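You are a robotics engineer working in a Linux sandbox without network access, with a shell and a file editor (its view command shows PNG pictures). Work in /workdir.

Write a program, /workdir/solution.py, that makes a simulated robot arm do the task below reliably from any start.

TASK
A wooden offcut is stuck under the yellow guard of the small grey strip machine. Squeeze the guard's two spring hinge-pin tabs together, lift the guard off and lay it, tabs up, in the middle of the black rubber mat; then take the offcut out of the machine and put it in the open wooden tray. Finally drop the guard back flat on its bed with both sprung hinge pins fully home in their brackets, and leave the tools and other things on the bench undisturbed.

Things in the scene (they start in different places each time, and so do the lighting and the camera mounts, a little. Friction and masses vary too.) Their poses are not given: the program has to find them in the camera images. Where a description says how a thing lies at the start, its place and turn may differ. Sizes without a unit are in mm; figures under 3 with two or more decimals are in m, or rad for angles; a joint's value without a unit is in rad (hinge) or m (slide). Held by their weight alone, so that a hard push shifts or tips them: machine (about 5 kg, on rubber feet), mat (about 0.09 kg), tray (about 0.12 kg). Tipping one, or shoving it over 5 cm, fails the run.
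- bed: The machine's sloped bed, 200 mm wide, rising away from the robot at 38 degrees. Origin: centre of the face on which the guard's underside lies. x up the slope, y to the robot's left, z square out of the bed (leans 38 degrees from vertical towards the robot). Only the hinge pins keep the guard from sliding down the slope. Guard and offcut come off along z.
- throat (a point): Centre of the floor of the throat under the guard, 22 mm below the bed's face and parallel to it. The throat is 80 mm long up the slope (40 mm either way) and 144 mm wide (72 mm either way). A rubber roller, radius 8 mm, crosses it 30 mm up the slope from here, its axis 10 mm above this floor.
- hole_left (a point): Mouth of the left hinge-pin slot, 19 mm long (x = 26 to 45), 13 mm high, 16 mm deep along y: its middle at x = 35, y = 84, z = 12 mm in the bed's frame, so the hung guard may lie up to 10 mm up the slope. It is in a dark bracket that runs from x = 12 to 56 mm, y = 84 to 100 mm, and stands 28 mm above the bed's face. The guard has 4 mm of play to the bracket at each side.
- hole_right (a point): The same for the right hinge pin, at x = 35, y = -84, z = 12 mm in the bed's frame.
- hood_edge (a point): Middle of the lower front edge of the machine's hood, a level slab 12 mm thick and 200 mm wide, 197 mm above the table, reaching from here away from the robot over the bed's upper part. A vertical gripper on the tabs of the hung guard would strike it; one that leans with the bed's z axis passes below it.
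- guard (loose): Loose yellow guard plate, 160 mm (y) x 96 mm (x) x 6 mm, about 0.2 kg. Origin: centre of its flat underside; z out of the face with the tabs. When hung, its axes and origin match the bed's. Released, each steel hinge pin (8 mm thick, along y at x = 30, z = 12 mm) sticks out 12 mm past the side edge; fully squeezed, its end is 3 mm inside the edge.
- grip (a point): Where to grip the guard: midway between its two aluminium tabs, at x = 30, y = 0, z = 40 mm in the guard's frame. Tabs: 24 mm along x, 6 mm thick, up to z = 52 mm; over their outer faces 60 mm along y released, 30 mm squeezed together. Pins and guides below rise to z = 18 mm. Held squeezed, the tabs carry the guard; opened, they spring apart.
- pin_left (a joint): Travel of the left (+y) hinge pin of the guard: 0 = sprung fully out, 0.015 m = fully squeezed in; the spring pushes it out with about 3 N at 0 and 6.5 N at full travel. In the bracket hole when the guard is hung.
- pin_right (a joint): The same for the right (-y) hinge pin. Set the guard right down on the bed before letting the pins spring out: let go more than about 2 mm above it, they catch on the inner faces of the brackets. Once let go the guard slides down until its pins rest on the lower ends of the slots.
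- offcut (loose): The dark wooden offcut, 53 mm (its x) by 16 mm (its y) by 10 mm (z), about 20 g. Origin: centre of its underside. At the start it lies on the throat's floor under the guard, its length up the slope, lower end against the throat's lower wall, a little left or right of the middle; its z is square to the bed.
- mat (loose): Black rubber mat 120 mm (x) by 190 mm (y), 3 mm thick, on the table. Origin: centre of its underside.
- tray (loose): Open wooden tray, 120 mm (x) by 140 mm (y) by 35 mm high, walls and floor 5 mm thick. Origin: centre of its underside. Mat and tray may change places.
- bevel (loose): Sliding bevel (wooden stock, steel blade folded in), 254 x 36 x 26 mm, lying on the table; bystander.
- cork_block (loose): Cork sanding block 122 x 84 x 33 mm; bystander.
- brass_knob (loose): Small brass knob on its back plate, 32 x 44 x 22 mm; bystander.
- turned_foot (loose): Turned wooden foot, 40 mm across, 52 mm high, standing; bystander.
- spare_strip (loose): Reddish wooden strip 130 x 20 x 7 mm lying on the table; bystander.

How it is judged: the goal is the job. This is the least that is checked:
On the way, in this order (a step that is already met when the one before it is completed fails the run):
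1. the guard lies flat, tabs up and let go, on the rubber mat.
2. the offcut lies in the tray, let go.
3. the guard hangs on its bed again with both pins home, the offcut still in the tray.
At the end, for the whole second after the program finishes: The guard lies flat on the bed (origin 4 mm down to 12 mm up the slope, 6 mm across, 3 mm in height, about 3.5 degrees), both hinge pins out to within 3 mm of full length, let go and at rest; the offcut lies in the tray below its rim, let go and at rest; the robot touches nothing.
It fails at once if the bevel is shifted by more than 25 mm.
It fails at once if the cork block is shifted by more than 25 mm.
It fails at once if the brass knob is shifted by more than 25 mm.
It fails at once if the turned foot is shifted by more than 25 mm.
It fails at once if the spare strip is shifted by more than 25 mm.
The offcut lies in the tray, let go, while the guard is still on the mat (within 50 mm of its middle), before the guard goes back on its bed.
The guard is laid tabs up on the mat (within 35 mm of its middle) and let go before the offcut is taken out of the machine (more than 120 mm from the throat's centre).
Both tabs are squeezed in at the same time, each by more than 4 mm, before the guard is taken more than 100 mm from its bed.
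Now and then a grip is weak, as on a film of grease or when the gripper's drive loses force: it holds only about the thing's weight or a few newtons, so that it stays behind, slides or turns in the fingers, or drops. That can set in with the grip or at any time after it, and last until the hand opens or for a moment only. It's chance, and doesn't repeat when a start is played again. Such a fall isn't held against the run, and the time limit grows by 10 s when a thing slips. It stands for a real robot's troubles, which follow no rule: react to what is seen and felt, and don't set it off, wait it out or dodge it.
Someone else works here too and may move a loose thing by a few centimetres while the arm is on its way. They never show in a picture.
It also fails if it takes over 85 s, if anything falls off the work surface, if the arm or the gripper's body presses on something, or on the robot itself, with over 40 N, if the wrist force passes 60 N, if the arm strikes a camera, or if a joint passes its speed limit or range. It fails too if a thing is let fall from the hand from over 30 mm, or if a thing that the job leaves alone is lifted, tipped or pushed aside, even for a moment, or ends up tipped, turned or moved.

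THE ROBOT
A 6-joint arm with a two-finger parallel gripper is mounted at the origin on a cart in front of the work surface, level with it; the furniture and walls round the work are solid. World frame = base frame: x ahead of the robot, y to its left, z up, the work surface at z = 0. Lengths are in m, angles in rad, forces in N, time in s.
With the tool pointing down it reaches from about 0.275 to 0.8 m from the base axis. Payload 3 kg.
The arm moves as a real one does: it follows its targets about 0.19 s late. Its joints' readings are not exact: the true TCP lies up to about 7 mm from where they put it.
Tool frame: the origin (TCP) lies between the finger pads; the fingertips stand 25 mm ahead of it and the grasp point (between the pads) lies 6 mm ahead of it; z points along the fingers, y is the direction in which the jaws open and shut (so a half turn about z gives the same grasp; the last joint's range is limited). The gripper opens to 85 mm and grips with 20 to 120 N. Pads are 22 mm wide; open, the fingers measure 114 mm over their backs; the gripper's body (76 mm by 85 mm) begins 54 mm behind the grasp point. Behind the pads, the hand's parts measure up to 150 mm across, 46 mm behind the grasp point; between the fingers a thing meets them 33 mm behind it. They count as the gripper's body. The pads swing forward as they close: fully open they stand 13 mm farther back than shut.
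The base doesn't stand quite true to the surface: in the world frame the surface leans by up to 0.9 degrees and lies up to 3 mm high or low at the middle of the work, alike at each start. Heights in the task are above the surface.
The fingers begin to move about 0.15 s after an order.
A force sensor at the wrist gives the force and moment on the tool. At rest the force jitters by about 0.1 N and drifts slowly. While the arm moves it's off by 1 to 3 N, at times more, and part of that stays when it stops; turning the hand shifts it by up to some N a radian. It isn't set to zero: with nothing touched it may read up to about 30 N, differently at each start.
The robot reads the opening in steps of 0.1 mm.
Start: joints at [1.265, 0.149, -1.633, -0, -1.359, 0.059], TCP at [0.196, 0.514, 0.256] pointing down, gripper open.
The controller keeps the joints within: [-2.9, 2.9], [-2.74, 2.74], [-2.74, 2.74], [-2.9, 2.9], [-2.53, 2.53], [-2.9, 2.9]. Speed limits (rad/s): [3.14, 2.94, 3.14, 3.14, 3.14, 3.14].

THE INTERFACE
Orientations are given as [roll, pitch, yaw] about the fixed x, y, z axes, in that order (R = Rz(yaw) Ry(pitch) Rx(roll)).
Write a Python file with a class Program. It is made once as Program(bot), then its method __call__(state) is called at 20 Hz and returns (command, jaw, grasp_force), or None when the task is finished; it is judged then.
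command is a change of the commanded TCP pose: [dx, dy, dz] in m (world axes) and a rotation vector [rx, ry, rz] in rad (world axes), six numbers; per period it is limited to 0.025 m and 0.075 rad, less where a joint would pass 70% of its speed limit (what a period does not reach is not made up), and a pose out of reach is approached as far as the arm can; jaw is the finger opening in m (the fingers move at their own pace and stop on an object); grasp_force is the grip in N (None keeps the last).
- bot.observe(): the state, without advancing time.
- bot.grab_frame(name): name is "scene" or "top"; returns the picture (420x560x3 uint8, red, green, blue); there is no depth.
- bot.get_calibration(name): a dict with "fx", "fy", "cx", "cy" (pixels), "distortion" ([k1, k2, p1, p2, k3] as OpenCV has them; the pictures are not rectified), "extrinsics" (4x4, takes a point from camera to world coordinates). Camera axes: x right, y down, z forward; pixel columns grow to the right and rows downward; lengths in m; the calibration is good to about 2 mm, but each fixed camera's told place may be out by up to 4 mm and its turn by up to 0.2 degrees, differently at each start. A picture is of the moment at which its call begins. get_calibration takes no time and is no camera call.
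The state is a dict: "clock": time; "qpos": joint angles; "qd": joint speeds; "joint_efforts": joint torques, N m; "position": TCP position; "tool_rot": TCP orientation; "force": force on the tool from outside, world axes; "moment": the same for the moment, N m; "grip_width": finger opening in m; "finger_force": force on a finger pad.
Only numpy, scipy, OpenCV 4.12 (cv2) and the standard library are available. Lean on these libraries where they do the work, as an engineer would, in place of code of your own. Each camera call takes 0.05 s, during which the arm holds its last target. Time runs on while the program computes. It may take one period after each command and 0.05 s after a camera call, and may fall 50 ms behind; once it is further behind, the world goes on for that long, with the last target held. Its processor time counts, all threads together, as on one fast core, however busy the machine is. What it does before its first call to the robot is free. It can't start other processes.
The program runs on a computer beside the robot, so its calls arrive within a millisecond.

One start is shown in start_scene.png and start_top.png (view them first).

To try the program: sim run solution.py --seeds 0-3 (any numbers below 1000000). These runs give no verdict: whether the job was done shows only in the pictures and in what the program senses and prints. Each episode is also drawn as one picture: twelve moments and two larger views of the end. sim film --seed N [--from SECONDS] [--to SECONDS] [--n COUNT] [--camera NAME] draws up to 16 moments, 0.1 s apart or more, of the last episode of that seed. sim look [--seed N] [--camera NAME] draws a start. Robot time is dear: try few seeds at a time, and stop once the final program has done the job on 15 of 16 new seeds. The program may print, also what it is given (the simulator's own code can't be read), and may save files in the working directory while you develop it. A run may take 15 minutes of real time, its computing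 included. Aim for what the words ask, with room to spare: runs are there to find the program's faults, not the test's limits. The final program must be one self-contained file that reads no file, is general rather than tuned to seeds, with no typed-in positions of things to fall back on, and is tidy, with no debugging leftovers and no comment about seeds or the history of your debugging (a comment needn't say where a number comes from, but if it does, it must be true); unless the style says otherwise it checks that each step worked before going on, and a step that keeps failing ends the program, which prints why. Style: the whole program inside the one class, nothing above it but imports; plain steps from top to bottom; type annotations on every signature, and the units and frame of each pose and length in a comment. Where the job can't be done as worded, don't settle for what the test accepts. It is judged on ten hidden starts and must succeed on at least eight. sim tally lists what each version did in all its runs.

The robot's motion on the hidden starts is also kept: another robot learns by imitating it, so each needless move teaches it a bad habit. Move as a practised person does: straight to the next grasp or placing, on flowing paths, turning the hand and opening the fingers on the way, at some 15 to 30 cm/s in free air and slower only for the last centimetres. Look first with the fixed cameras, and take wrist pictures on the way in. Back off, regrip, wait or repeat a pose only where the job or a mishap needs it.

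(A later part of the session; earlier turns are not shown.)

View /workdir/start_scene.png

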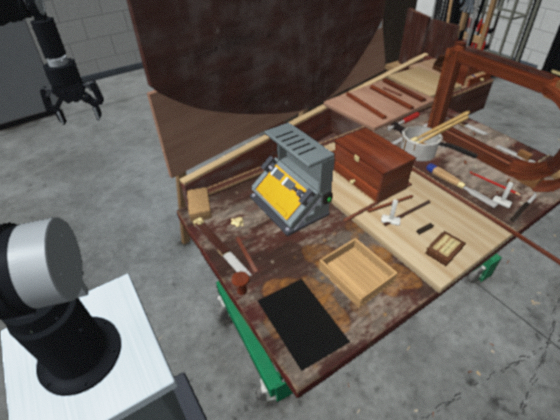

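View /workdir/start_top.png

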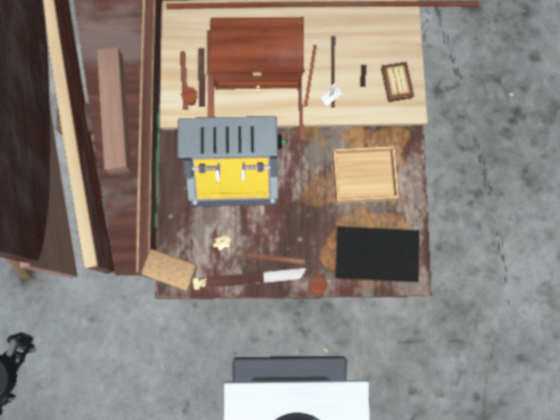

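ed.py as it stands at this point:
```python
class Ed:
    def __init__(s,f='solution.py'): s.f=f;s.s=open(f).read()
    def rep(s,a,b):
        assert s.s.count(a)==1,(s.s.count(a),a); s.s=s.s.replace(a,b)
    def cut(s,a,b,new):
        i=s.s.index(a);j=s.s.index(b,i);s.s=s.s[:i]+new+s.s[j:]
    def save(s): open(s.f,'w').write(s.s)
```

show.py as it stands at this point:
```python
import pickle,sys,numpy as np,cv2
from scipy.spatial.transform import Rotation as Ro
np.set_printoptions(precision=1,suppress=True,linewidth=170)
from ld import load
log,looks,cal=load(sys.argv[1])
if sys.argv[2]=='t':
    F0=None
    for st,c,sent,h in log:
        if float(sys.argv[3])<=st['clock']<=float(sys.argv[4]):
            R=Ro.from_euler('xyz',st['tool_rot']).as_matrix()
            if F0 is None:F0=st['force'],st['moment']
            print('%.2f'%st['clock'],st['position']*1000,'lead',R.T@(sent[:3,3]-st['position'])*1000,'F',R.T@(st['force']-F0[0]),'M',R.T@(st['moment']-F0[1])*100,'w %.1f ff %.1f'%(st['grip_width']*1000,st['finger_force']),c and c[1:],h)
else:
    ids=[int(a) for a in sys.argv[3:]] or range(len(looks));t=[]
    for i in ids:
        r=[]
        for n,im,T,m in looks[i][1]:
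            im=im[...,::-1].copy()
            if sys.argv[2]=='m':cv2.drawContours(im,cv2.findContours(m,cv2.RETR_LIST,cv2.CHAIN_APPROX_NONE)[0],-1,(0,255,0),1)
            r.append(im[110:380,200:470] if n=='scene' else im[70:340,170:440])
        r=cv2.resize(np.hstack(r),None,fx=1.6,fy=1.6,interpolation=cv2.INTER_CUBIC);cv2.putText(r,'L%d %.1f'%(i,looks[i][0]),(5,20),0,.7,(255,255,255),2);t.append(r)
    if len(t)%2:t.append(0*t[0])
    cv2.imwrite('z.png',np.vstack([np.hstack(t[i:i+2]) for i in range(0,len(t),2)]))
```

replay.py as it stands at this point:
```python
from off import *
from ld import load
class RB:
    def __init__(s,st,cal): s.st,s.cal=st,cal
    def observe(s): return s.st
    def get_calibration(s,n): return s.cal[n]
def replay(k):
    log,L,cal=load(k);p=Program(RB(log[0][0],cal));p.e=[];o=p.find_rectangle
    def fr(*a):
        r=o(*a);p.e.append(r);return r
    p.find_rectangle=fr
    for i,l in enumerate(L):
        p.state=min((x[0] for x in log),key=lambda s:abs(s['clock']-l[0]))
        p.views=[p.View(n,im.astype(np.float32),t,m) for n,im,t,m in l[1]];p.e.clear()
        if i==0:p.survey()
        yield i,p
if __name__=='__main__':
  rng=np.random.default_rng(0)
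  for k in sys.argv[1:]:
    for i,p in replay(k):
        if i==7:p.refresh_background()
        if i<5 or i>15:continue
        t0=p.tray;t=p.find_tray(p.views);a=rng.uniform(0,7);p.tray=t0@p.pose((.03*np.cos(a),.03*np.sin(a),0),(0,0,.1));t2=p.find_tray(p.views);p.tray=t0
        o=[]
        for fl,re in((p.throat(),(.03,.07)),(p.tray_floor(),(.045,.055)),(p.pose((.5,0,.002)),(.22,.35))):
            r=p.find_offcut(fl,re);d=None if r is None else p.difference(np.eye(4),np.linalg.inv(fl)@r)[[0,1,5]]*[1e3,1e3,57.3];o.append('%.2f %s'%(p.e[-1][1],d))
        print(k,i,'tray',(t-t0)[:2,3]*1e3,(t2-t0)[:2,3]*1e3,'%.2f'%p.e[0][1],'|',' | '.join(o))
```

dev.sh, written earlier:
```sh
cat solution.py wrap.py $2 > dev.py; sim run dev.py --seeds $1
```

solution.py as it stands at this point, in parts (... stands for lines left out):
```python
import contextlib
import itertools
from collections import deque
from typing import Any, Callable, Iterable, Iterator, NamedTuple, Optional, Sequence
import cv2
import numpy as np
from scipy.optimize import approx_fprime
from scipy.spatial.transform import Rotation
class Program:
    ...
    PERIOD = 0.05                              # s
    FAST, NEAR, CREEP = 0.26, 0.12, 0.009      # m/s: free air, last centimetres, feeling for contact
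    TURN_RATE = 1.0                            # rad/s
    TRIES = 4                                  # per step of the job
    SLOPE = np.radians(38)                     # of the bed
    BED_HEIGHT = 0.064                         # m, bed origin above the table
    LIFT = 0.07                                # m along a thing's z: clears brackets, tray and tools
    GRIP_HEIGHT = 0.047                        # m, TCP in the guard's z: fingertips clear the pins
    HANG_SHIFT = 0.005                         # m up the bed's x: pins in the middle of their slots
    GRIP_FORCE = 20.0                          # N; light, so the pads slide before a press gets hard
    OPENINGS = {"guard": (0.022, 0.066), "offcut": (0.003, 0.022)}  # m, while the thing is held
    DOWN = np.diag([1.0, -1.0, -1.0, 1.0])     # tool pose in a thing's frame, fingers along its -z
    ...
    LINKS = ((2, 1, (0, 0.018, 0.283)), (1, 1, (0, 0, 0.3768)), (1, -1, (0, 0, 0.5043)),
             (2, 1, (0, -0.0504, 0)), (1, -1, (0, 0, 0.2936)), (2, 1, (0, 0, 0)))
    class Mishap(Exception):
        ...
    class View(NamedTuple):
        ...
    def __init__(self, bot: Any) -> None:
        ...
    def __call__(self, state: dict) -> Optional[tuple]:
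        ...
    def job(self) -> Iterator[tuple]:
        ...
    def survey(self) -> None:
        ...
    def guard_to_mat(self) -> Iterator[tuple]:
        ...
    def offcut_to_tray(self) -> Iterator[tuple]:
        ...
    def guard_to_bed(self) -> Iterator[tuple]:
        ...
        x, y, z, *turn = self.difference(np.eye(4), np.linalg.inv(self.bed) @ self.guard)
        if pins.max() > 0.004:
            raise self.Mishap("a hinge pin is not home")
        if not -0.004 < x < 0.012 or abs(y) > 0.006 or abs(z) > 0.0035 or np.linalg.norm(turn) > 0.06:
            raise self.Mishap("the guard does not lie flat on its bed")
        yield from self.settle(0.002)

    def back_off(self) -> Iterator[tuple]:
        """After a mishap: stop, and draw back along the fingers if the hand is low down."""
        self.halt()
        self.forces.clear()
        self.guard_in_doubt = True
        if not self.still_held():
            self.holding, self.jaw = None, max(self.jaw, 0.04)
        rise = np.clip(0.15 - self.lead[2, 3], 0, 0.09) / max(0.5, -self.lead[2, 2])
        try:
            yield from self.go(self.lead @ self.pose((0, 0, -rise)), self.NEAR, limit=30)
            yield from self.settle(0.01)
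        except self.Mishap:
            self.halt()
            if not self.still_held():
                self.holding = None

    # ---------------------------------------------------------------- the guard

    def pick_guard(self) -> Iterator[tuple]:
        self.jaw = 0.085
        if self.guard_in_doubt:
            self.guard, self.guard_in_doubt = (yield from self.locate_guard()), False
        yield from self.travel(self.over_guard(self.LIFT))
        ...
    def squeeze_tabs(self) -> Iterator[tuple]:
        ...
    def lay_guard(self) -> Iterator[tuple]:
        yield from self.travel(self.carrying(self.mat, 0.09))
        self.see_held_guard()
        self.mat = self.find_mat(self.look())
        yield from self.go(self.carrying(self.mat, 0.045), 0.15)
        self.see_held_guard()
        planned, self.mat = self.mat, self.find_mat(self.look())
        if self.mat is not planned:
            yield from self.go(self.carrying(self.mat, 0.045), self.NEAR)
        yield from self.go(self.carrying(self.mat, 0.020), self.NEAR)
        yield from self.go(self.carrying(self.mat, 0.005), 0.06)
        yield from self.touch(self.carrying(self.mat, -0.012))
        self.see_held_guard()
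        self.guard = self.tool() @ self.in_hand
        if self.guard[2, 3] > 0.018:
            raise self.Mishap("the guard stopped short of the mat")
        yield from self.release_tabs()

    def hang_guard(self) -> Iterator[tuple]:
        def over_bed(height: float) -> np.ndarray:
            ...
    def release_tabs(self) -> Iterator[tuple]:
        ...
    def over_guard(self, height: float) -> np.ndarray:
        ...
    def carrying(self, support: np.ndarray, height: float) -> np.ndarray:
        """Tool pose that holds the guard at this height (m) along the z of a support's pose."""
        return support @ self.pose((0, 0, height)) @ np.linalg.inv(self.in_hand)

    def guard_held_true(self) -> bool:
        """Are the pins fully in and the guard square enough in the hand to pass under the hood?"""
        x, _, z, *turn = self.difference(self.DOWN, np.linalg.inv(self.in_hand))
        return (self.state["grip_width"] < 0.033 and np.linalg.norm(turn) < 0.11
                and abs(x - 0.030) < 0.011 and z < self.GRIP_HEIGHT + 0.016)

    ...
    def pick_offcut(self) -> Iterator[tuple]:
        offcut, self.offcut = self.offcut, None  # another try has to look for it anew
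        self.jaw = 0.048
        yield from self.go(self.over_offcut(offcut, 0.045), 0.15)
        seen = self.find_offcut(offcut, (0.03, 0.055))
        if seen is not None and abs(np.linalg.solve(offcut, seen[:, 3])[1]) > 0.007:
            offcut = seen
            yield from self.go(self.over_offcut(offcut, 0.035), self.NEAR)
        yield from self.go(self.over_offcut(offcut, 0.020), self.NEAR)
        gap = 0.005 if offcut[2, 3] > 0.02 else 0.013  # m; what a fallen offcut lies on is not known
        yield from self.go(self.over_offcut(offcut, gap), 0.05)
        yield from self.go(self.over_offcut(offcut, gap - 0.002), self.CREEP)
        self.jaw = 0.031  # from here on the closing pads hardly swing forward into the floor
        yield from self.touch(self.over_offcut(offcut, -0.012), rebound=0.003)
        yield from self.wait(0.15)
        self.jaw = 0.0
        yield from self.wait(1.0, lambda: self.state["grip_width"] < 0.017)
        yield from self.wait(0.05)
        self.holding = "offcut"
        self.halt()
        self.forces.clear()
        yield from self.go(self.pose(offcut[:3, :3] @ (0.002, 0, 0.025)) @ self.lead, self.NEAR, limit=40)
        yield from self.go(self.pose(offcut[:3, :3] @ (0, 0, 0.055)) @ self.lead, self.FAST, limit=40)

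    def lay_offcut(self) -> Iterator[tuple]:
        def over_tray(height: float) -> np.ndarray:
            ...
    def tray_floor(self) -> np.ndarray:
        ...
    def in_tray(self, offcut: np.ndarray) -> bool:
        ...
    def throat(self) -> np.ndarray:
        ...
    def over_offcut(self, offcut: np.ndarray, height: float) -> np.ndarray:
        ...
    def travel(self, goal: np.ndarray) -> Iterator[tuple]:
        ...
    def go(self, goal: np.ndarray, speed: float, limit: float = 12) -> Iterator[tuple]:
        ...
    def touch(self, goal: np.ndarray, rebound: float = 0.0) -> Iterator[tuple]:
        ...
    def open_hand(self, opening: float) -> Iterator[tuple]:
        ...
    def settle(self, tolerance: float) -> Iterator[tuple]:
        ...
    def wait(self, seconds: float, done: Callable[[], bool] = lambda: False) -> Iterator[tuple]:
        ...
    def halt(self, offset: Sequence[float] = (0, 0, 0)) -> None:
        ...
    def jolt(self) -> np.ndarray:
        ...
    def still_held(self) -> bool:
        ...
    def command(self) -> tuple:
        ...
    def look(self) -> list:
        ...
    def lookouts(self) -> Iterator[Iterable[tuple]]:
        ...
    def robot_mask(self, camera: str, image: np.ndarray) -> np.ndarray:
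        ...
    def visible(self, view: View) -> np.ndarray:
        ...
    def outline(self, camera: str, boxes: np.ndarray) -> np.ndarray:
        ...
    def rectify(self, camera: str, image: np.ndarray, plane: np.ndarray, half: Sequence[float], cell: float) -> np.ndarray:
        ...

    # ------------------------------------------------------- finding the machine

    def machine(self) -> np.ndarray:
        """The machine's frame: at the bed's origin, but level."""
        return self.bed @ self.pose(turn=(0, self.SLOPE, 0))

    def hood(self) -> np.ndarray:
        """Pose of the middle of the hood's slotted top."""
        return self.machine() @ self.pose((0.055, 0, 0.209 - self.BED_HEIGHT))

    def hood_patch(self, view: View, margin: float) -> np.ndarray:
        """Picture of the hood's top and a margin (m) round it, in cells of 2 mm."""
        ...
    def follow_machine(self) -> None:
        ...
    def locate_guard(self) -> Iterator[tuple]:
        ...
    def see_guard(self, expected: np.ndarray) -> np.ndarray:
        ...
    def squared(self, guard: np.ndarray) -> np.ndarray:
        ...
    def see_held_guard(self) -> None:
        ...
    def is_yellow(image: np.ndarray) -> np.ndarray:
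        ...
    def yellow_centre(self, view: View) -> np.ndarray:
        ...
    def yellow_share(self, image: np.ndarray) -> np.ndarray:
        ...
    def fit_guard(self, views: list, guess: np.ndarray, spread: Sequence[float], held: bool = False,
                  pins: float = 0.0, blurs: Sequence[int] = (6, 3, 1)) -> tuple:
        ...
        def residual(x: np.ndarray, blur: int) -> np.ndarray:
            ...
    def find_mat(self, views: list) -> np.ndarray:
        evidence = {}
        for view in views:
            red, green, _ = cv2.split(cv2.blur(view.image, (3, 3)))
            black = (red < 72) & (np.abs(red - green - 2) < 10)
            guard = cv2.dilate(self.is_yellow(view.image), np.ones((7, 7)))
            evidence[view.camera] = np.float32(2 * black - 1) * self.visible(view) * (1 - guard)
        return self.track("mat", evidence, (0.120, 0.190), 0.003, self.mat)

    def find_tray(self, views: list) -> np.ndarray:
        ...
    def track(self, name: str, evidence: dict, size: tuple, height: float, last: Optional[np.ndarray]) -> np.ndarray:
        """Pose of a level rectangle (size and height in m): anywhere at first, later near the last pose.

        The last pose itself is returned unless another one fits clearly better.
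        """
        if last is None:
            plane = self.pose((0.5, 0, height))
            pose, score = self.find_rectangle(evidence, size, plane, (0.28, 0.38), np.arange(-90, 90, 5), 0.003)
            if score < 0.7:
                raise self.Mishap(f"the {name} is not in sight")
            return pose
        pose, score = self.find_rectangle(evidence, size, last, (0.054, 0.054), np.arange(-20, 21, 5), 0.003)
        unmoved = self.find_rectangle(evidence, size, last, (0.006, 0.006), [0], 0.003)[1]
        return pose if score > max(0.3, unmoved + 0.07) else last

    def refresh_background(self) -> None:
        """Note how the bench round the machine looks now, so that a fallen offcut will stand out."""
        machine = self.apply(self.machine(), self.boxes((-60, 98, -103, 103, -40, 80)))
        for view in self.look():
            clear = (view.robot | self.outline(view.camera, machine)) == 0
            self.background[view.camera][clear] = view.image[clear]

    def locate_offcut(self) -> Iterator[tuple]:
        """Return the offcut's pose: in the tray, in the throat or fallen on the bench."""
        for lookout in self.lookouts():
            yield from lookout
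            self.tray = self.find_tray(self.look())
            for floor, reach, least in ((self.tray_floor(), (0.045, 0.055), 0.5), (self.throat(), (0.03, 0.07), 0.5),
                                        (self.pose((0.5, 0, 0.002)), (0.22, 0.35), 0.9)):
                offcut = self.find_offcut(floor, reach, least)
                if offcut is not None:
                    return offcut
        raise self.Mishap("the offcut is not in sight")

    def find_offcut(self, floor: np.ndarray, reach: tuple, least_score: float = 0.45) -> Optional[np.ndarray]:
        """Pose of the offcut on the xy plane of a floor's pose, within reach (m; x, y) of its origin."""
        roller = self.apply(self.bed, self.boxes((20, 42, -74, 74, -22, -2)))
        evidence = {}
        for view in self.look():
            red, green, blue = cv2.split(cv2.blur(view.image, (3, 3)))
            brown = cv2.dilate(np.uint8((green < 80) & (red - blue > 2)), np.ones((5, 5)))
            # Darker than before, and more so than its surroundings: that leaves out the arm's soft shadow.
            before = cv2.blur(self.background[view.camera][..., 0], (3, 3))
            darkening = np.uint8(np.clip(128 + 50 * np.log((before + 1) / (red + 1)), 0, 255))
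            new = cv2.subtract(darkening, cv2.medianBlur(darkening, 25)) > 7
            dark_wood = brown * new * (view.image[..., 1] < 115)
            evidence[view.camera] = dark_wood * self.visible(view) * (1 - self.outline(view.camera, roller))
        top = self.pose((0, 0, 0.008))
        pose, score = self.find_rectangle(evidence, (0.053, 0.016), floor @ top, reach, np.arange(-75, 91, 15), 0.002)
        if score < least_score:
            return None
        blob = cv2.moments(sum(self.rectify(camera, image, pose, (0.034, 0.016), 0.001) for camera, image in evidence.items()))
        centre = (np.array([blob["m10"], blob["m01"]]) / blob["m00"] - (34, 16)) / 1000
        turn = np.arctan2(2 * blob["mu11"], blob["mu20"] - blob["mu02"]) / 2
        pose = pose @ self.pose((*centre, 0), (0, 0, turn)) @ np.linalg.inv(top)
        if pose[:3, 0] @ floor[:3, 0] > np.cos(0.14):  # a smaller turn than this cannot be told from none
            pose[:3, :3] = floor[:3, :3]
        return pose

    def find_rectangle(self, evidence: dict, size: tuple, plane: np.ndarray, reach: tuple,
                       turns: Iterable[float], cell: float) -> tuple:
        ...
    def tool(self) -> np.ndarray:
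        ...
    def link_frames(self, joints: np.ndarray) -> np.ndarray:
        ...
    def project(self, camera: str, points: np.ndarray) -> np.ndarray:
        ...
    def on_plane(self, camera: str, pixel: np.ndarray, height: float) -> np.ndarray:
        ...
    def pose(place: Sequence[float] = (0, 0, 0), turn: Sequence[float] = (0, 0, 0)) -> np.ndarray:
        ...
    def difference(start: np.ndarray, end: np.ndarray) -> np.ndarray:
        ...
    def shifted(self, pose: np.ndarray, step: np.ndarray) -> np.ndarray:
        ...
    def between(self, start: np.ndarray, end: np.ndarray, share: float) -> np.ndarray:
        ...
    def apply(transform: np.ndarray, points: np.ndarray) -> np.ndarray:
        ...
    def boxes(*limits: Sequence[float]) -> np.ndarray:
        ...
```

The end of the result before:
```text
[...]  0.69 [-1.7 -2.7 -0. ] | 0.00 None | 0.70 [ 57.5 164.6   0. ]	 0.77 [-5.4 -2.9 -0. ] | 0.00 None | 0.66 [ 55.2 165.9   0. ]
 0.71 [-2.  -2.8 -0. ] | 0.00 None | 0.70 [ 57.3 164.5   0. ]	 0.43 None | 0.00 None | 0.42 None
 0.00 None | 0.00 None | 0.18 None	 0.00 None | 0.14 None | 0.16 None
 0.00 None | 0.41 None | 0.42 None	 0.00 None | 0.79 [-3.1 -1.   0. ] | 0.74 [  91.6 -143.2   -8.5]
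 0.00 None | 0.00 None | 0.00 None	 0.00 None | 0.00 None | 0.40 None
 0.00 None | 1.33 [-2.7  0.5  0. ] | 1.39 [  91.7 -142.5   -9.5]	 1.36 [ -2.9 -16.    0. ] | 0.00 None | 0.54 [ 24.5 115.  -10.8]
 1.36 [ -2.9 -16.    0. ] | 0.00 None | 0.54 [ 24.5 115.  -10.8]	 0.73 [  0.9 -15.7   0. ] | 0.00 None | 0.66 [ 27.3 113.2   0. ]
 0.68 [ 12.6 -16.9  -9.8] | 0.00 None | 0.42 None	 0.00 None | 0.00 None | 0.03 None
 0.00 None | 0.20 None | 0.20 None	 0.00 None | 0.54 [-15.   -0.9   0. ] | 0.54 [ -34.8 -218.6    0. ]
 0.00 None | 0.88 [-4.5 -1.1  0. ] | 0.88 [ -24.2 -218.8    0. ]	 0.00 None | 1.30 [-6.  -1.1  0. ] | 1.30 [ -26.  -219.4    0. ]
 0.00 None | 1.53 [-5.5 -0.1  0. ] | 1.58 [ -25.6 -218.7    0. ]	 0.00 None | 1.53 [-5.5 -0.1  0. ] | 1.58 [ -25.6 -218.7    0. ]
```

```bash
cd /workdir; python3 - <<'E'
from ed import Ed
e=Ed()
e.cut("    def back_off","    # ---------------------------------------------------------------- the guard",'''    def back_off(self) -> Iterator[tuple]:
        """After a mishap: stop, draw back along the fingers if the hand is low, and feel what it holds."""
        held, self.holding, self.guard_in_doubt = self.holding, None, True
        self.halt()
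        self.forces.clear()
        rise = np.clip(0.15 - self.lead[2, 3], 0, 0.09) / max(0.5, -self.lead[2, 2])  # m along the fingers
        try:
            yield from self.go(self.lead @ self.pose((0, 0, -rise)), self.NEAR, limit=30)
        except self.Mishap:
            self.halt()
        yield from self.wait(0.35)
        self.holding = held
        if not self.still_held():
            self.holding, self.jaw = None, 0.048

''')
e.rep("""        yield from self.wait(1.0, lambda: self.state["grip_width"] < 0.017)
        yield from self.wait(0.05)
""","""        yield from self.wait(0.8, lambda: self.state["grip_width"] < 0.017)
        yield from self.wait(0.05)
        if self.state["grip_width"] > 0.017:
            yield from self.open_hand(0.04)
            raise self.Mishap("the fingers closed on something wider than the offcut")
""")
e.rep("""        \"\"\"Tool pose that holds the guard at this height (m) along the z of a support's pose.\"\"\"
        return support @ self.pose((0, 0, height)) @ np.linalg.inv(self.in_hand)
""","""        \"\"\"Tool pose that holds the guard at this height (m) along the z of a support's pose.

        The hand leans to make up for a guard that has turned in the fingers, but only so far.
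        \"\"\"
        grip = np.linalg.inv(self.in_hand)  # tool pose in the guard's frame
        pitch = self.difference(self.DOWN, grip)[4]
        droop = pitch - np.clip(pitch, -0.45, 0.45)
        return support @ self.shifted(grip, np.array([0, 0, height + 0.078 * np.sin(abs(droop)), 0, -droop, 0]))
""")
e.rep("""        yield from self.touch(self.carrying(self.mat, -0.012))
""","""        yield from self.touch(self.carrying(self.mat, -0.025))
""")
e.rep("self.guard[2, 3] > 0.018","self.guard[2, 3] > 0.025")
e.rep("""        yield from self.go(self.carrying(self.mat, 0.005), 0.06)
""","""        yield from self.go(self.carrying(self.mat, 0.005 if self.guard_held_true() else 0.012), 0.06)
""")
e.cut("            for floor, reach, least in","                if offcut is not None:","""            for floor, reach in ((self.tray_floor(), (0.045, 0.055)), (self.throat(), (0.03, 0.07)),
                                 (self.pose((0.5, 0, 0.002)), (0.22, 0.35))):
                offcut = self.find_offcut(floor, reach)
""")
e.rep("""        roller = self.apply(self.bed, self.boxes((20, 42, -74, 74, -22, -2)))
""","""        roller = self.apply(self.bed, self.boxes((20, 42, -74, 74, -22, -2)))
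        ignored = roller if floor[2, 3] > 0.02 else self.machine_box()
""")
e.rep("self.outline(view.camera, roller)","self.outline(view.camera, ignored)")
e.rep("""        machine = self.apply(self.machine(), self.boxes((-60, 98, -103, 103, -40, 80)))
""","")
e.rep("self.outline(view.camera, machine))","self.outline(view.camera, self.machine_box()))")
e.rep("    def hood(self)",'''    def machine_box(self) -> np.ndarray:
        """Corners (m, world) of a box round the machine's bed and throat."""
        return self.apply(self.bed, self.boxes((-58, 62, -100, 100, -26, 8)))

    def hood(self)''')
e.save()
E
cat > quiet.py <<'E'
VERBOSE=False
_fo=Program.find_offcut
Program.find_offcut=lambda s,*a: Base.find_offcut(s,*a)
_bo=Base.back_off
def bo(s):
    s.say('back_off',s.state['position']*1000,s.state['grip_width']);yield from _bo(s)
Base.back_off=bo
E
sh dev.sh 11-22 quiet.py | grep -v drawn| cut -c1-220
```

```text
seed 11: ran (25.75 s)
  peaks (forces smoothed over 0.04 s; joint_speed as a share of its limit): {'wrist_N': 27.51, 'joint_speed': 0.35}
  printed:
    log 15
     7.00 touch True [ 474.6 -212.9   53.7] short of goal 27.6
    11.90 touch True [559.8 142.1  52.9] short of goal 6.9
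    15.80 touch False [ 599.2 -209.8   34.9] short of goal 0.9
    22.55 touch True [568.7 128.1 123.1] short of goal 7.8
    Done: the offcut is in the tray and the guard hangs with both pins home.
    24.35 end
seed 12: ran (25.31 s, 0.06 s of it while the program computed)
  peaks (forces smoothed over 0.04 s; joint_speed as a share of its limit): {'wrist_N': 27.46, 'joint_speed': 0.53}
  printed:
    log 17
     7.01 touch True [ 458.9 -189.4   51.4] short of goal 26.5
    11.46 touch True [543.7 106.6  59.1] short of goal 9.8
    15.56 touch False [ 572.2 -221.8   34.9] short of goal 0.9
    22.16 touch True [547.1 122.6 128.6] short of goal 8.7
    Done: the offcut is in the tray and the guard hangs with both pins home.
    23.91 end
seed 13: ran (26.76 s, 0.06 s of it while the program computed)
  peaks (forces smoothed over 0.04 s; joint_speed as a share of its limit): {'wrist_N': 32.54, 'joint_speed': 0.5}; upsets: ['mat was moved 32 mm at 5.0 s']
  printed:
    log 16
     8.01 touch True [ 643.3 -207.6   46.1] short of goal 23.0
    12.76 touch True [522.1 148.6  61.4] short of goal 13.0
    16.61 touch False [ 446.2 -173.7   34.8] short of goal 0.9
    23.56 touch True [522.4 137.  130.9] short of goal 8.4
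    Done: the offcut is in the tray and the guard hangs with both pins home.
    25.36 end
seed 14: ran (25.85 s)
  peaks (forces smoothed over 0.04 s; joint_speed as a share of its limit): {'wrist_N': 27.78, 'joint_speed': 0.38}
  printed:
    log 18
     7.70 touch True [ 647.5 -192.8   50.3] short of goal 22.1
    12.35 touch True [570.  116.2  59.3] short of goal 9.7
    16.05 touch False [ 461.2 -188.8   34.9] short of goal 0.9
    22.65 touch True [571.5 118.3 126.1] short of goal 7.4
    Done: the offcut is in the tray and the guard hangs with both pins home.
    24.45 end
seed 15: ran (26.45 s)
  peaks (forces smoothed over 0.04 s; joint_speed as a share of its limit): {'wrist_N': 27.82, 'joint_speed': 0.56}
  printed:
    log 19
     7.85 touch True [ 655.5 -171.2   49.1] short of goal 23.7
    12.75 touch True [522.7  64.7  60. ] short of goal 10.6
    16.45 touch False [ 473.2 -200.8   34.8] short of goal 0.9
    23.25 touch True [524.3  67.5 126.8] short of goal 8.3
    Done: the offcut is in the tray and the guard hangs with both pins home.
    25.05 end
seed 16: ran (26.1 s)
  peaks (forces smoothed over 0.04 s; joint_speed as a share of its limit): {'wrist_N': 39.9, 'joint_speed': 0.34}; upsets: ['mat was moved 20 mm at 2.9 s']
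  printed:
    log 20
     7.85 touch True [ 655.2 -199.6   50.4] short of goal 22.8
    12.60 touch True [557.6  38.4  59.2] short of goal 9.2
    15.95 touch False [ 419.2 -152.8   34.8] short of goal 0.9
    22.90 touch True [560.5  23.4 124. ] short of goal 7.2
    Done: the offcut is in the tray and the guard hangs with both pins home.
    24.70 end
seed 17: ran (26.9 s)
  peaks (forces smoothed over 0.04 s; joint_speed as a share of its limit): {'wrist_N': 30.41, 'joint_speed': 0.54}
  printed:
    log 21
     7.95 touch True [ 660.2 -209.4   50.1] short of goal 21.6
    12.95 touch True [568.9 133.5  58.3] short of goal 8.9
    16.80 touch False [ 464.2 -200.8   34.9] short of goal 0.9
    23.70 touch True [569.5 128.  126.6] short of goal 8.0
    Done: the offcut is in the tray and the guard hangs with both pins home.
    25.50 end
seed 18: ran (35.82 s, 0.07 s of it while the program computed)
  peaks (forces smoothed over 0.04 s; joint_speed as a share of its limit): {'wrist_N': 31.12, 'joint_speed': 0.47}; upsets: ['mat was moved 35 mm at 5.5 s']
  printed:
    log 22
     7.12 touch True [ 671.9 -209.8   59. ] short of goal 33.1
    guard_to_mat, try 1: the guard does not lie flat in the middle of the mat.
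    10.42 back_off [460.5 128.7 138.2] 0.080013
    15.97 touch True [ 694.3 -198.6   63.9] short of goal 32.3
    21.22 touch True [530.1 190.7  59. ] short of goal 10.3
    25.37 touch False [ 452.2 -209.8   34.8] short of goal 0.9
    32.67 touch True [530.6 193.4 128.8] short of goal 9.3
    Done: the offcut is in the tray and the guard hangs with both pins home.
    34.42 end
seed 19: ran (26.87 s, 0.07 s of it while the program computed)
  peaks (forces smoothed over 0.04 s; joint_speed as a share of its limit): {'wrist_N': 33.8, 'joint_speed': 0.55}
  printed:
    log 23
     8.12 touch True [ 659.5 -193.3   49.3] short of goal 22.7
    13.07 touch True [504.3  48.1  58.5] short of goal 10.2
    16.77 touch False [ 464.2 -221.8   34.9] short of goal 0.9
    23.67 touch True [507.3  55.  127.3] short of goal 8.5
    Done: the offcut is in the tray and the guard hangs with both pins home.
    25.47 end
seed 20: ran (26.22 s, 0.07 s of it while the program computed)
  peaks (forces smoothed over 0.04 s; joint_speed as a share of its limit): {'wrist_N': 32.57, 'joint_speed': 0.46}; upsets: ['mat was moved 26 mm at 2.8 s']
  printed:
    log 24
     7.87 touch True [ 597.6 -137.3   49.8] short of goal 23.1
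    12.57 touch True [498.6  89.9  58.7] short of goal 10.3
    16.32 touch False [ 416.2 -215.8   34.8] short of goal 0.9
    23.02 touch True [501.2  83.7 126.7] short of goal 7.8
    Done: the offcut is in the tray and the guard hangs with both pins home.
    24.82 end
seed 21: ran (25.8 s, 0.05 s of it while the program computed)
  peaks (forces smoothed over 0.04 s; joint_speed as a share of its limit): {'wrist_N': 33.35, 'joint_speed': 0.4}
  printed:
    log 25
     7.40 touch True [ 492.2 -188.2   48.9] short of goal 24.7
    11.75 touch True [578.9 166.   58.6] short of goal 12.0
    15.85 touch False [ 620.2 -206.8   34.9] short of goal 0.9
    22.60 touch True [581.8 160.6 127.3] short of goal 9.2
    Done: the offcut is in the tray and the guard hangs with both pins home.
    24.40 end
seed 22: ran (26.55 s)
  peaks (forces smoothed over 0.04 s; joint_speed as a share of its limit): {'wrist_N': 30.42, 'joint_speed': 0.52}
  printed:
    log 26
     7.60 touch True [ 659.  -168.5   50.1] short of goal 24.9
    12.60 touch True [556.3 114.6  58.4] short of goal 8.8
    16.40 touch False [ 461.2 -200.8   34.8] short of goal 0.9
    23.35 touch True [554.  109.2 125.7] short of goal 7.5
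    Done: the offcut is in the tray and the guard hangs with both pins home.
    25.15 end
12 run
```

```bash
cd /workdir; python3 show.py 22 m 0 3 4 5 7 10 11 12 14 15; python3 - <<'E'
from replay import *
for i,p in replay(22):
    if i in(3,4,5,7,10,11,12,14):
        m=p.find_mat(p.views);print(i,fmt(p.mat),[(fmt(a),round(b,2)) for a,b in p.e]);p.mat=m
E
```

View /workdir/z.png

```text
3 [ 638. -210.    3.    0.    0.    5.] [('[ 672.6 -191.9    3.     0.     0.     5. ]', 0.2), ('[ 643.5 -203.5    3.     0.     0.     5. ]', 0.03)]
4 [ 638. -210.    3.    0.    0.    5.] [('[ 690.5 -190.4    3.     0.     0.     5. ]', 0.1), ('[ 643.5 -203.5    3.     0.     0.     5. ]', -0.21)]
5 [ 638. -210.    3.    0.    0.    5.] [('[ 646.2 -200.2    3.     0.     0.     5. ]', 0.27), ('[ 643.5 -203.5    3.     0.     0.     5. ]', 0.25)]
7 [ 638. -210.    3.    0.    0.    5.] [('[ 664.1 -198.7    3.     0.     0.     5. ]', 0.48), ('[ 643.5 -203.5    3.     0.     0.     5. ]', 0.41)]
10 [ 664.1 -198.7    3.     0.     0.     5. ] [('[ 643.5 -203.5    3.     0.     0.     5. ]', 0.25), ('[ 670.4 -201.1    3.     0.     0.     5. ]', 0.16)]
11 [ 664.1 -198.7    3.     0.     0.     5. ] [('[ 657.6 -193.2    3.     0.     0.     0. ]', 0.27), ('[ 657.6 -193.2    3.     0.     0.     5. ]', 0.24)]
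12 [ 664.1 -198.7    3.     0.     0.     5. ] [('[ 707.1 -173.8    3.     0.     0.     5. ]', 0.22), ('[ 669.6 -192.2    3.     0.     0.     5. ]', -0.11)]
14 [ 664.1 -198.7    3.     0.     0.     5. ] [('[ 669.6 -192.2    3.     0.     0.     5. ]', 0.33), ('[ 669.6 -192.2    3.     0.     0.     5. ]', 0.33)]
```

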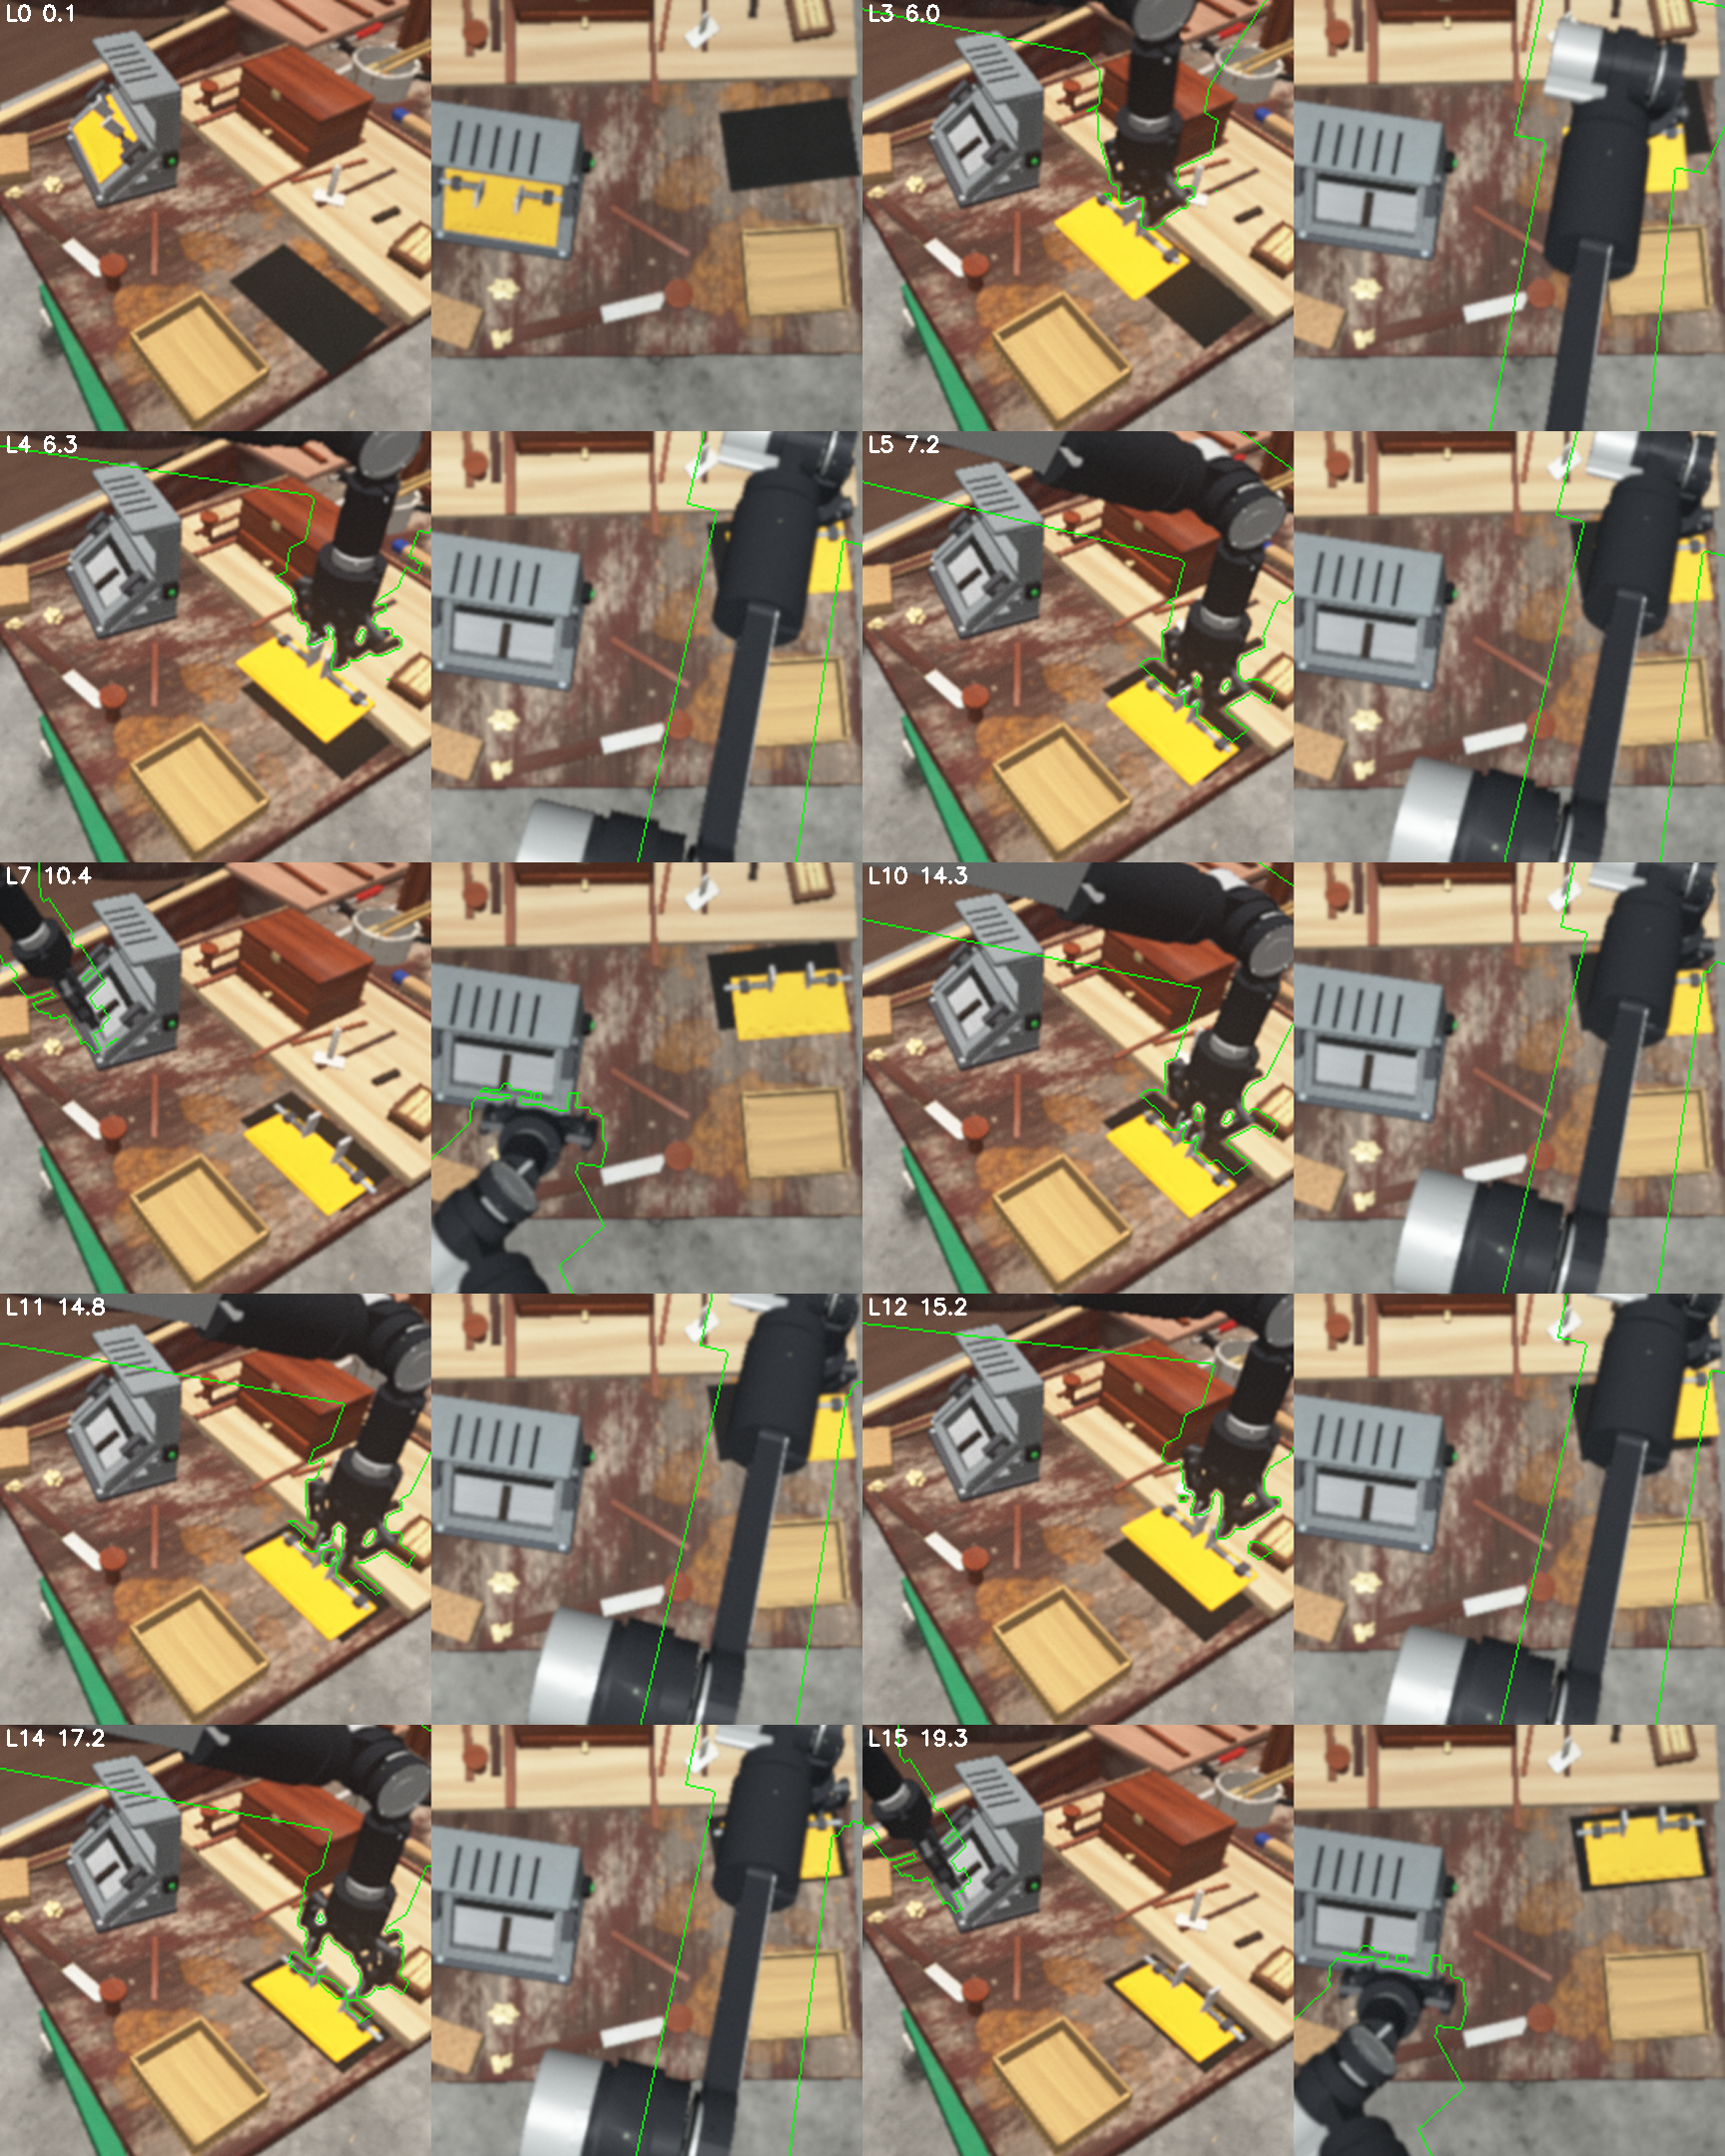

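```bash
cd /workdir; python3 show.py 22 t 6.5 7.9 | cut -c1-125; python3 show.py 22 t 15.4 16.6 | cut -c1-125; python3 - <<'E'
from ed import Ed
e=Ed()
e.rep("""            red, green, _ = cv2.split(cv2.blur(view.image, (3, 3)))
            black = (red < 72) & (np.abs(red - green - 2) < 10)
""","""            red, green, blue = cv2.split(cv2.blur(view.image, (3, 3)))
            # The guard's glow tints the mat yellow; the bench's dark patches are red instead.
            black = (red < 90) & (blue < 62) & (np.abs(red - 2 * green + blue) < 8)
""")
e.rep("max(0.3, unmoved + 0.07)","max(0.2, unmoved + 0.07)")
e.save()
E
cat > t4.py <<'E'
from replay import *
rng=np.random.default_rng(1)
for k in list(range(7,11))+list(range(15,27)):
    S=[]
    for i,p in replay(k):
        if i==0:m0=p.mat
        if i in(3,4,7):S.append((p.views,p.state))
        if i==7:break
    p.views,p.state=S[2];p.mat=m0;p.e.clear();p.find_mat(p.views);truth=p.e[0][0];o=[]
    for tr in range(4):
        a=rng.uniform(0,7);p.mat=m0 if tr==0 else truth@p.pose((.035*np.cos(a),.035*np.sin(a),0),(0,0,rng.uniform(-.15,.15)));r=[]
        for v,st in S[:2]:
            p.e.clear();p.mat=p.find_mat(v);r.append('%2.0f(%.2f)'%(1000*np.linalg.norm((p.mat-truth)[:2,3]),p.e[0][1]))
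        o.append(' '.join(r))
    print(k,'moved %2.0f'%(1000*np.linalg.norm((m0-truth)[:2,3])),' | '.join(o))
E
python3 t4.py
```

```text
6.52 [ 668.4 -202.5  116.2] lead [ 2.   7.7 35.1] F [0. 0. 0.] M [0. 0. 0.] w 28.9 ff 19.9 (0.015, 20.0) guard
6.57 [ 669.4 -204.2  109.8] lead [ 1.2  5.8 33.9] F [0.1 0.3 0. ] M [ 0.1  1.7 -0.2] w 28.9 ff 19.9 (0.015, 20.0) guard
6.62 [ 671.2 -205.8  103.1] lead [-0.6  3.9 31.9] F [1.6 1.3 0.8] M [-1.8  6.8 -1.4] w 28.9 ff 19.9 (0.015, 20.0) guard
6.67 [ 672.6 -207.1   96.5] lead [-1.9  2.4 29.5] F [ 1.3  0.6 -0. ] M [-2.   7.  -0.5] w 28.9 ff 19.9 (0.015, 20.0) guard
6.72 [ 673.6 -208.1   90.5] lead [-2.8  1.3 27. ] F [ 1.9 -0.1 -0.3] M [-1.5  8.5  0.2] w 28.9 ff 19.9 (0.015, 20.0) guard
6.77 [ 673.8 -208.7   84.4] lead [-2.9  0.7 23.6] F [ 1.1 -0.3  1. ] M [-2.4  8.3 -0.4] w 28.9 ff 19.9 (0.015, 20.0) guard
6.82 [ 673.3 -209.    78.5] lead [-2.4  0.4 19.8] F [ 1.5 -1.5  1.9] M [-2.   6.7  0.7] w 28.9 ff 19.9 (0.015, 20.0) guard
6.87 [ 672.7 -209.1   73.1] lead [-1.7  0.4 16.1] F [1.1 0.2 1.8] M [-0.5  5.1  0.2] w 28.9 ff 19.8 (0.015, 20.0) guard
6.92 [ 672.1 -209.2   68.5] lead [-1.   0.4 12.9] F [1.1 0.  2.3] M [-1.2  5.7  0.6] w 28.9 ff 19.8 (0.015, 20.0) guard
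6.97 [ 671.8 -209.2   64.9] lead [-0.7  0.3 10.1] F [0.4 0.7 1.4] M [0.3 4.7 0.8] w 28.9 ff 19.8 (0.015, 20.0) guard
7.02 [ 671.7 -209.4   62.2] lead [-0.6  0.2  7.9] F [ 0.7  1.  -1.7] M [ 3.5  2.9 -1. ] w 28.9 ff 20.2 (0.015, 20.0) guard
7.07 [ 671.8 -209.6   60.4] lead [0. 0. 0.] F [ 0.9  1.5 -2.4] M [-4.2 -9.7 -7.4] w 28.9 ff 20.0 (0.015, 20.0) guard
7.12 [ 671.9 -209.8   59. ] lead [-0.1 -0.2 -1. ] F [ 1.9  1.8 -3.1] M [-3.8 -4.5 -6.3] w 28.9 ff 20.0 (0.037, 20.0) None
7.27 [ 672.  -209.8   58.1] lead [-0.1 -0.2 -1.4] F [ 1.4  1.2 -4. ] M [-0.5 -8.8 -6.3] w 28.9 ff 20.0 (0.037, 20.0) None
7.32 [ 672.  -209.8   58.1] lead [-0.1 -0.2 -0.9] F [ 1.4  1.3 -3.9] M [-0.7 -9.2 -6.2] w 28.9 ff 20.0 (0.037, 20.0) None
7.37 [ 672.  -209.8   58.1] lead [-0.1 -0.2 -0.2] F [ 1.3  1.2 -3.8] M [ -0.6 -10.2  -6.2] w 28.9 ff 19.9 (0.037, 20.0) None
7.42 [ 672.  -209.8   58.1] lead [-0.1 -0.2  0.6] F [ 1.7  0.1 -1. ] M [ 6.6 12.8  2.7] w 34.7 ff 5.8 (0.037, 20.0) None
7.47 [ 671.9 -209.8   58.1] lead [-0.1 -0.2  1.3] F [ 1.6 -0.1 -0.9] M [ 8.1 11.   3.8] w 37.0 ff 5.6 (0.08, 20.0) None
7.52 [ 671.9 -209.8   58.1] lead [-0.1 -0.2  1.9] F [ 1.5  0.2 -0.9] M [ 7.9 12.5  4. ] w 37.0 ff 5.6 (0.08, 20.0) None
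7.57 [ 671.9 -209.8   58.1] lead [-0.1 -0.2  2.3] F [ 1.7  0.2 -0.9] M [ 7.9 12.7  3.8] w 37.0 ff 5.6 (0.08, 20.0) None
7.62 [ 672.  -209.8   58.1] lead [-0.1 -0.2  2.6] F [ 1.8  0.2 -0.9] M [ 8.  14.2  4. ] w 37.0 ff 5.6 (0.08, 20.0) None
7.67 [ 671.7 -209.7   57.9] lead [ 0.1 -0.1  2.5] F [ 1.3  0.3 -0.5] M [ 2.7 11.5  1.2] w 42.9 ff 5.0 (0.08, 20.0) None
7.72 [ 671.3 -209.6   57.5] lead [0.5 0.  2.1] F [ 1.  -0.1  0.9] M [ 0.3  6.  -0.7] w 50.2 ff 4.1 (0.08, 20.0) None
7.77 [ 671.  -209.5   57.2] lead [0.9 0.1 1.8] F [1.  0.  0.9] M [-0.1  4.8 -0.1] w 57.7 ff 3.2 (0.08, 20.0) None
7.82 [ 671.  -209.5   57.1] lead [0.8 0.1 0.5] F [ 0.8  0.3 -1.2] M [ 0.6  2.3 -0.8] w 64.8 ff 0.0 (0.08, 20.0) None
7.87 [ 671.4 -209.7   57.1] lead [ 0.5 -0.  -2. ] F [ 1.2  0.1 -1.2] M [ 0.1  2.1 -0.5] w 71.8 ff 0.0 (0.08, 20.0) None
15.42 [ 695.4 -199.5  117. ] lead [-1.7 -1.  35.6] F [0. 0. 0.] M [0. 0. 0.] w 28.8 ff 20.0 (0.015, 20.0) guard
15.47 [ 695.8 -199.4  110.5] lead [-2.1 -1.  33.7] F [-0.6 -0.4 -0.6] M [ 1.7 -0.3  0.3] w 28.8 ff 20.0 (0.015, 20.0) guard
15.52 [ 695.5 -199.2  102.8] lead [-1.6 -0.7 30.1] F [ 0.3 -1.4  0.2] M [ 1.8 -2.2  0.6] w 28.8 ff 19.9 (0.015, 20.0) guard
15.57 [ 694.8 -199.    95. ] lead [-0.9 -0.4 25.8] F [ 1.1 -0.2  0.8] M [ 2.  -3.5  1. ] w 28.8 ff 19.9 (0.015, 20.0) guard
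15.62 [ 694.3 -198.8   87.9] lead [-0.3 -0.2 21.4] F [0.3 0.5 2.2] M [ 1.4 -3.   1.2] w 28.8 ff 19.9 (0.015, 20.0) guard
15.67 [ 694.1 -198.7   82. ] lead [-0.1 -0.  17.5] F [ 0.4 -0.3  2. ] M [ 2.8 -3.8  1.1] w 28.8 ff 19.9 (0.015, 20.0) guard
15.72 [ 694.  -198.6   77. ] lead [ 0.   0.  14.3] F [1.2 0.4 1.7] M [ 1.8 -2.6  0.6] w 28.8 ff 19.9 (0.015, 20.0) guard
15.77 [ 694.  -198.6   73. ] lead [ 0.   0.1 11.6] F [ 0.6 -0.3  1.8] M [ 0.9 -1.7  1.4] w 28.8 ff 19.9 (0.015, 20.0) guard
15.82 [ 694.1 -198.6   69.8] lead [-0.   0.1  9.3] F [1.  0.3 0.6] M [ 1.4 -3.3  0.6] w 28.8 ff 19.9 (0.015, 20.0) guard
15.87 [ 694.1 -198.5   67.3] lead [-0.1  0.1  7.2] F [-0.6  0.2  0.2] M [ 2.  -3.   0.7] w 28.8 ff 19.9 (0.015, 20.0) guard
15.92 [ 694.2 -198.5   65.3] lead [-0. -0. -0.] F [ 0.4  0.8 -2.1] M [ 5.7 -9.1  0.1] w 28.8 ff 20.2 (0.015, 20.0) guard
15.97 [ 694.3 -198.6   63.9] lead [-0.1 -0.1 -0.9] F [ 0.2  0.6 -2.8] M [ 13.4 -24.4  -1.5] w 28.8 ff 20.3 (0.037, 20.0) None
16.12 [ 694.3 -198.6   63.2] lead [-0.1 -0.1 -1.3] F [ 0.2  0.5 -2.6] M [  9.9 -28.9  -3.7] w 28.8 ff 20.3 (0.037, 20.0) None
16.17 [ 694.3 -198.6   63.2] lead [-0.1 -0.1 -0.7] F [ 0.3  0.5 -2.7] M [  8.9 -28.9  -2.7] w 28.8 ff 20.3 (0.037, 20.0) None
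16.22 [ 694.3 -198.6   63.2] lead [-0.1 -0.1 -0. ] F [ 0.2  0.5 -2.7] M [  9.5 -30.   -3.2] w 28.8 ff 20.3 (0.037, 20.0) None
16.27 [ 694.3 -198.5   63.2] lead [-0.1  0.1  0.8] F [ 0.5 -0.  -0.8] M [ 4.5 -8.6  0.6] w 34.7 ff 5.9 (0.037, 20.0) None
16.32 [ 694.3 -198.3   63.1] lead [-0.2  0.3  1.4] F [ 0.5  0.1 -0.3] M [ 3.5 -8.9 -1. ] w 37.0 ff 5.6 (0.08, 20.0) None
16.37 [ 694.3 -198.2   63.1] lead [-0.2  0.3  2. ] F [ 0.4  0.3 -0.6] M [ 3.  -8.4 -0.8] w 37.0 ff 5.6 (0.08, 20.0) None
16.42 [ 694.4 -198.3   63.1] lead [-0.2  0.3  2.4] F [ 0.4  0.4 -0.8] M [ 2.1 -7.  -0.6] w 37.0 ff 5.6 (0.08, 20.0) None
16.47 [ 694.1 -198.2   62.9] lead [0.1 0.4 2.4] F [ 1.3  0.3 -1. ] M [4.7 5.5 4.3] w 37.0 ff 5.6 (0.08, 20.0) None
16.52 [ 693.8 -198.1   62.5] lead [0.4 0.5 2.2] F [ 1.   0.4 -0.1] M [-0.1 -2.2  0.2] w 42.9 ff 4.9 (0.08, 20.0) None
16.57 [ 693.6 -198.    62.2] lead [0.6 0.5 1.9] F [0.3 0.2 0.3] M [ 4.3 -4.3  1.3] w 50.2 ff 4.1 (0.08, 20.0) None
7 moved  3  3(1.13)  3(0.68) |  2(1.14)  2(0.69) |  1(1.16)  1(0.70) |  1(1.12)  1(0.67)
8 moved  4  4(1.19)  4(0.72) |  1(1.15)  1(0.69) |  0(1.17)  0(0.70) |  3(1.16)  3(0.72)
9 moved 27  0(1.09)  0(0.71) |  2(1.06)  2(0.67) |  2(1.08)  2(0.69) |  3(1.06)  3(0.69)
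10 moved  0  0(0.67)  0(0.87) |  1(0.67)  1(0.87) |  2(0.67)  2(0.88) |  2(0.67)  2(0.85)
15 moved  0  0(1.15)  0(0.72) |  1(1.15)  1(0.72) |  1(1.15)  1(0.73) |  1(1.16)  1(0.73)
16 moved 32  0(1.00)  0(1.06) |  2(0.99)  2(1.06) |  2(0.98)  2(1.04) |  1(0.98)  1(1.05)
17 moved  0  0(1.18)  0(0.66) |  2(1.19)  2(0.68) |  3(1.19)  3(0.66) |  1(1.19)  1(0.67)
18 moved  0  0(0.84)  0(0.84) |  2(0.83)  2(0.85) |  3(0.83)  3(0.85) |  1(0.83)  1(0.84)
19 moved  0  0(0.54)  0(0.77) |  6(0.53)  6(0.78) |  5(0.53)  5(0.78) |  4(0.53)  4(0.80)
20 moved 19  3(0.47)  3(0.59) |  1(0.47)  1(0.60) |  2(0.46)  2(0.59) |  4(0.47)  4(0.60)
21 moved  3  3(0.82)  3(0.85) |  2(0.79)  2(0.82) |  2(0.80)  2(0.83) |  2(0.81)  2(0.86)
22 moved 30  9(0.59)  9(0.45) |  8(0.59)  8(0.44) |  6(0.60)  6(0.45) |  6(0.59)  6(0.45)
23 moved  0  0(0.56)  0(0.78) |  3(0.54)  3(0.77) |  5(0.55)  5(0.79) |  2(0.55)  2(0.80)
24 moved 30  8(0.45)  3(0.80) |  6(0.45)  6(0.79) |  7(0.46)  3(0.82) |  8(0.46)  8(0.80)
25 moved  4  4(1.25)  4(0.75) |  3(1.26)  3(0.77) |  2(1.25)  2(0.76) |  3(1.24)  3(0.76)
26 moved  0  0(0.63)  0(0.81) |  2(0.62)  2(0.81) |  5(0.63)  5(0.80) |  3(0.62)  3(0.79)
```

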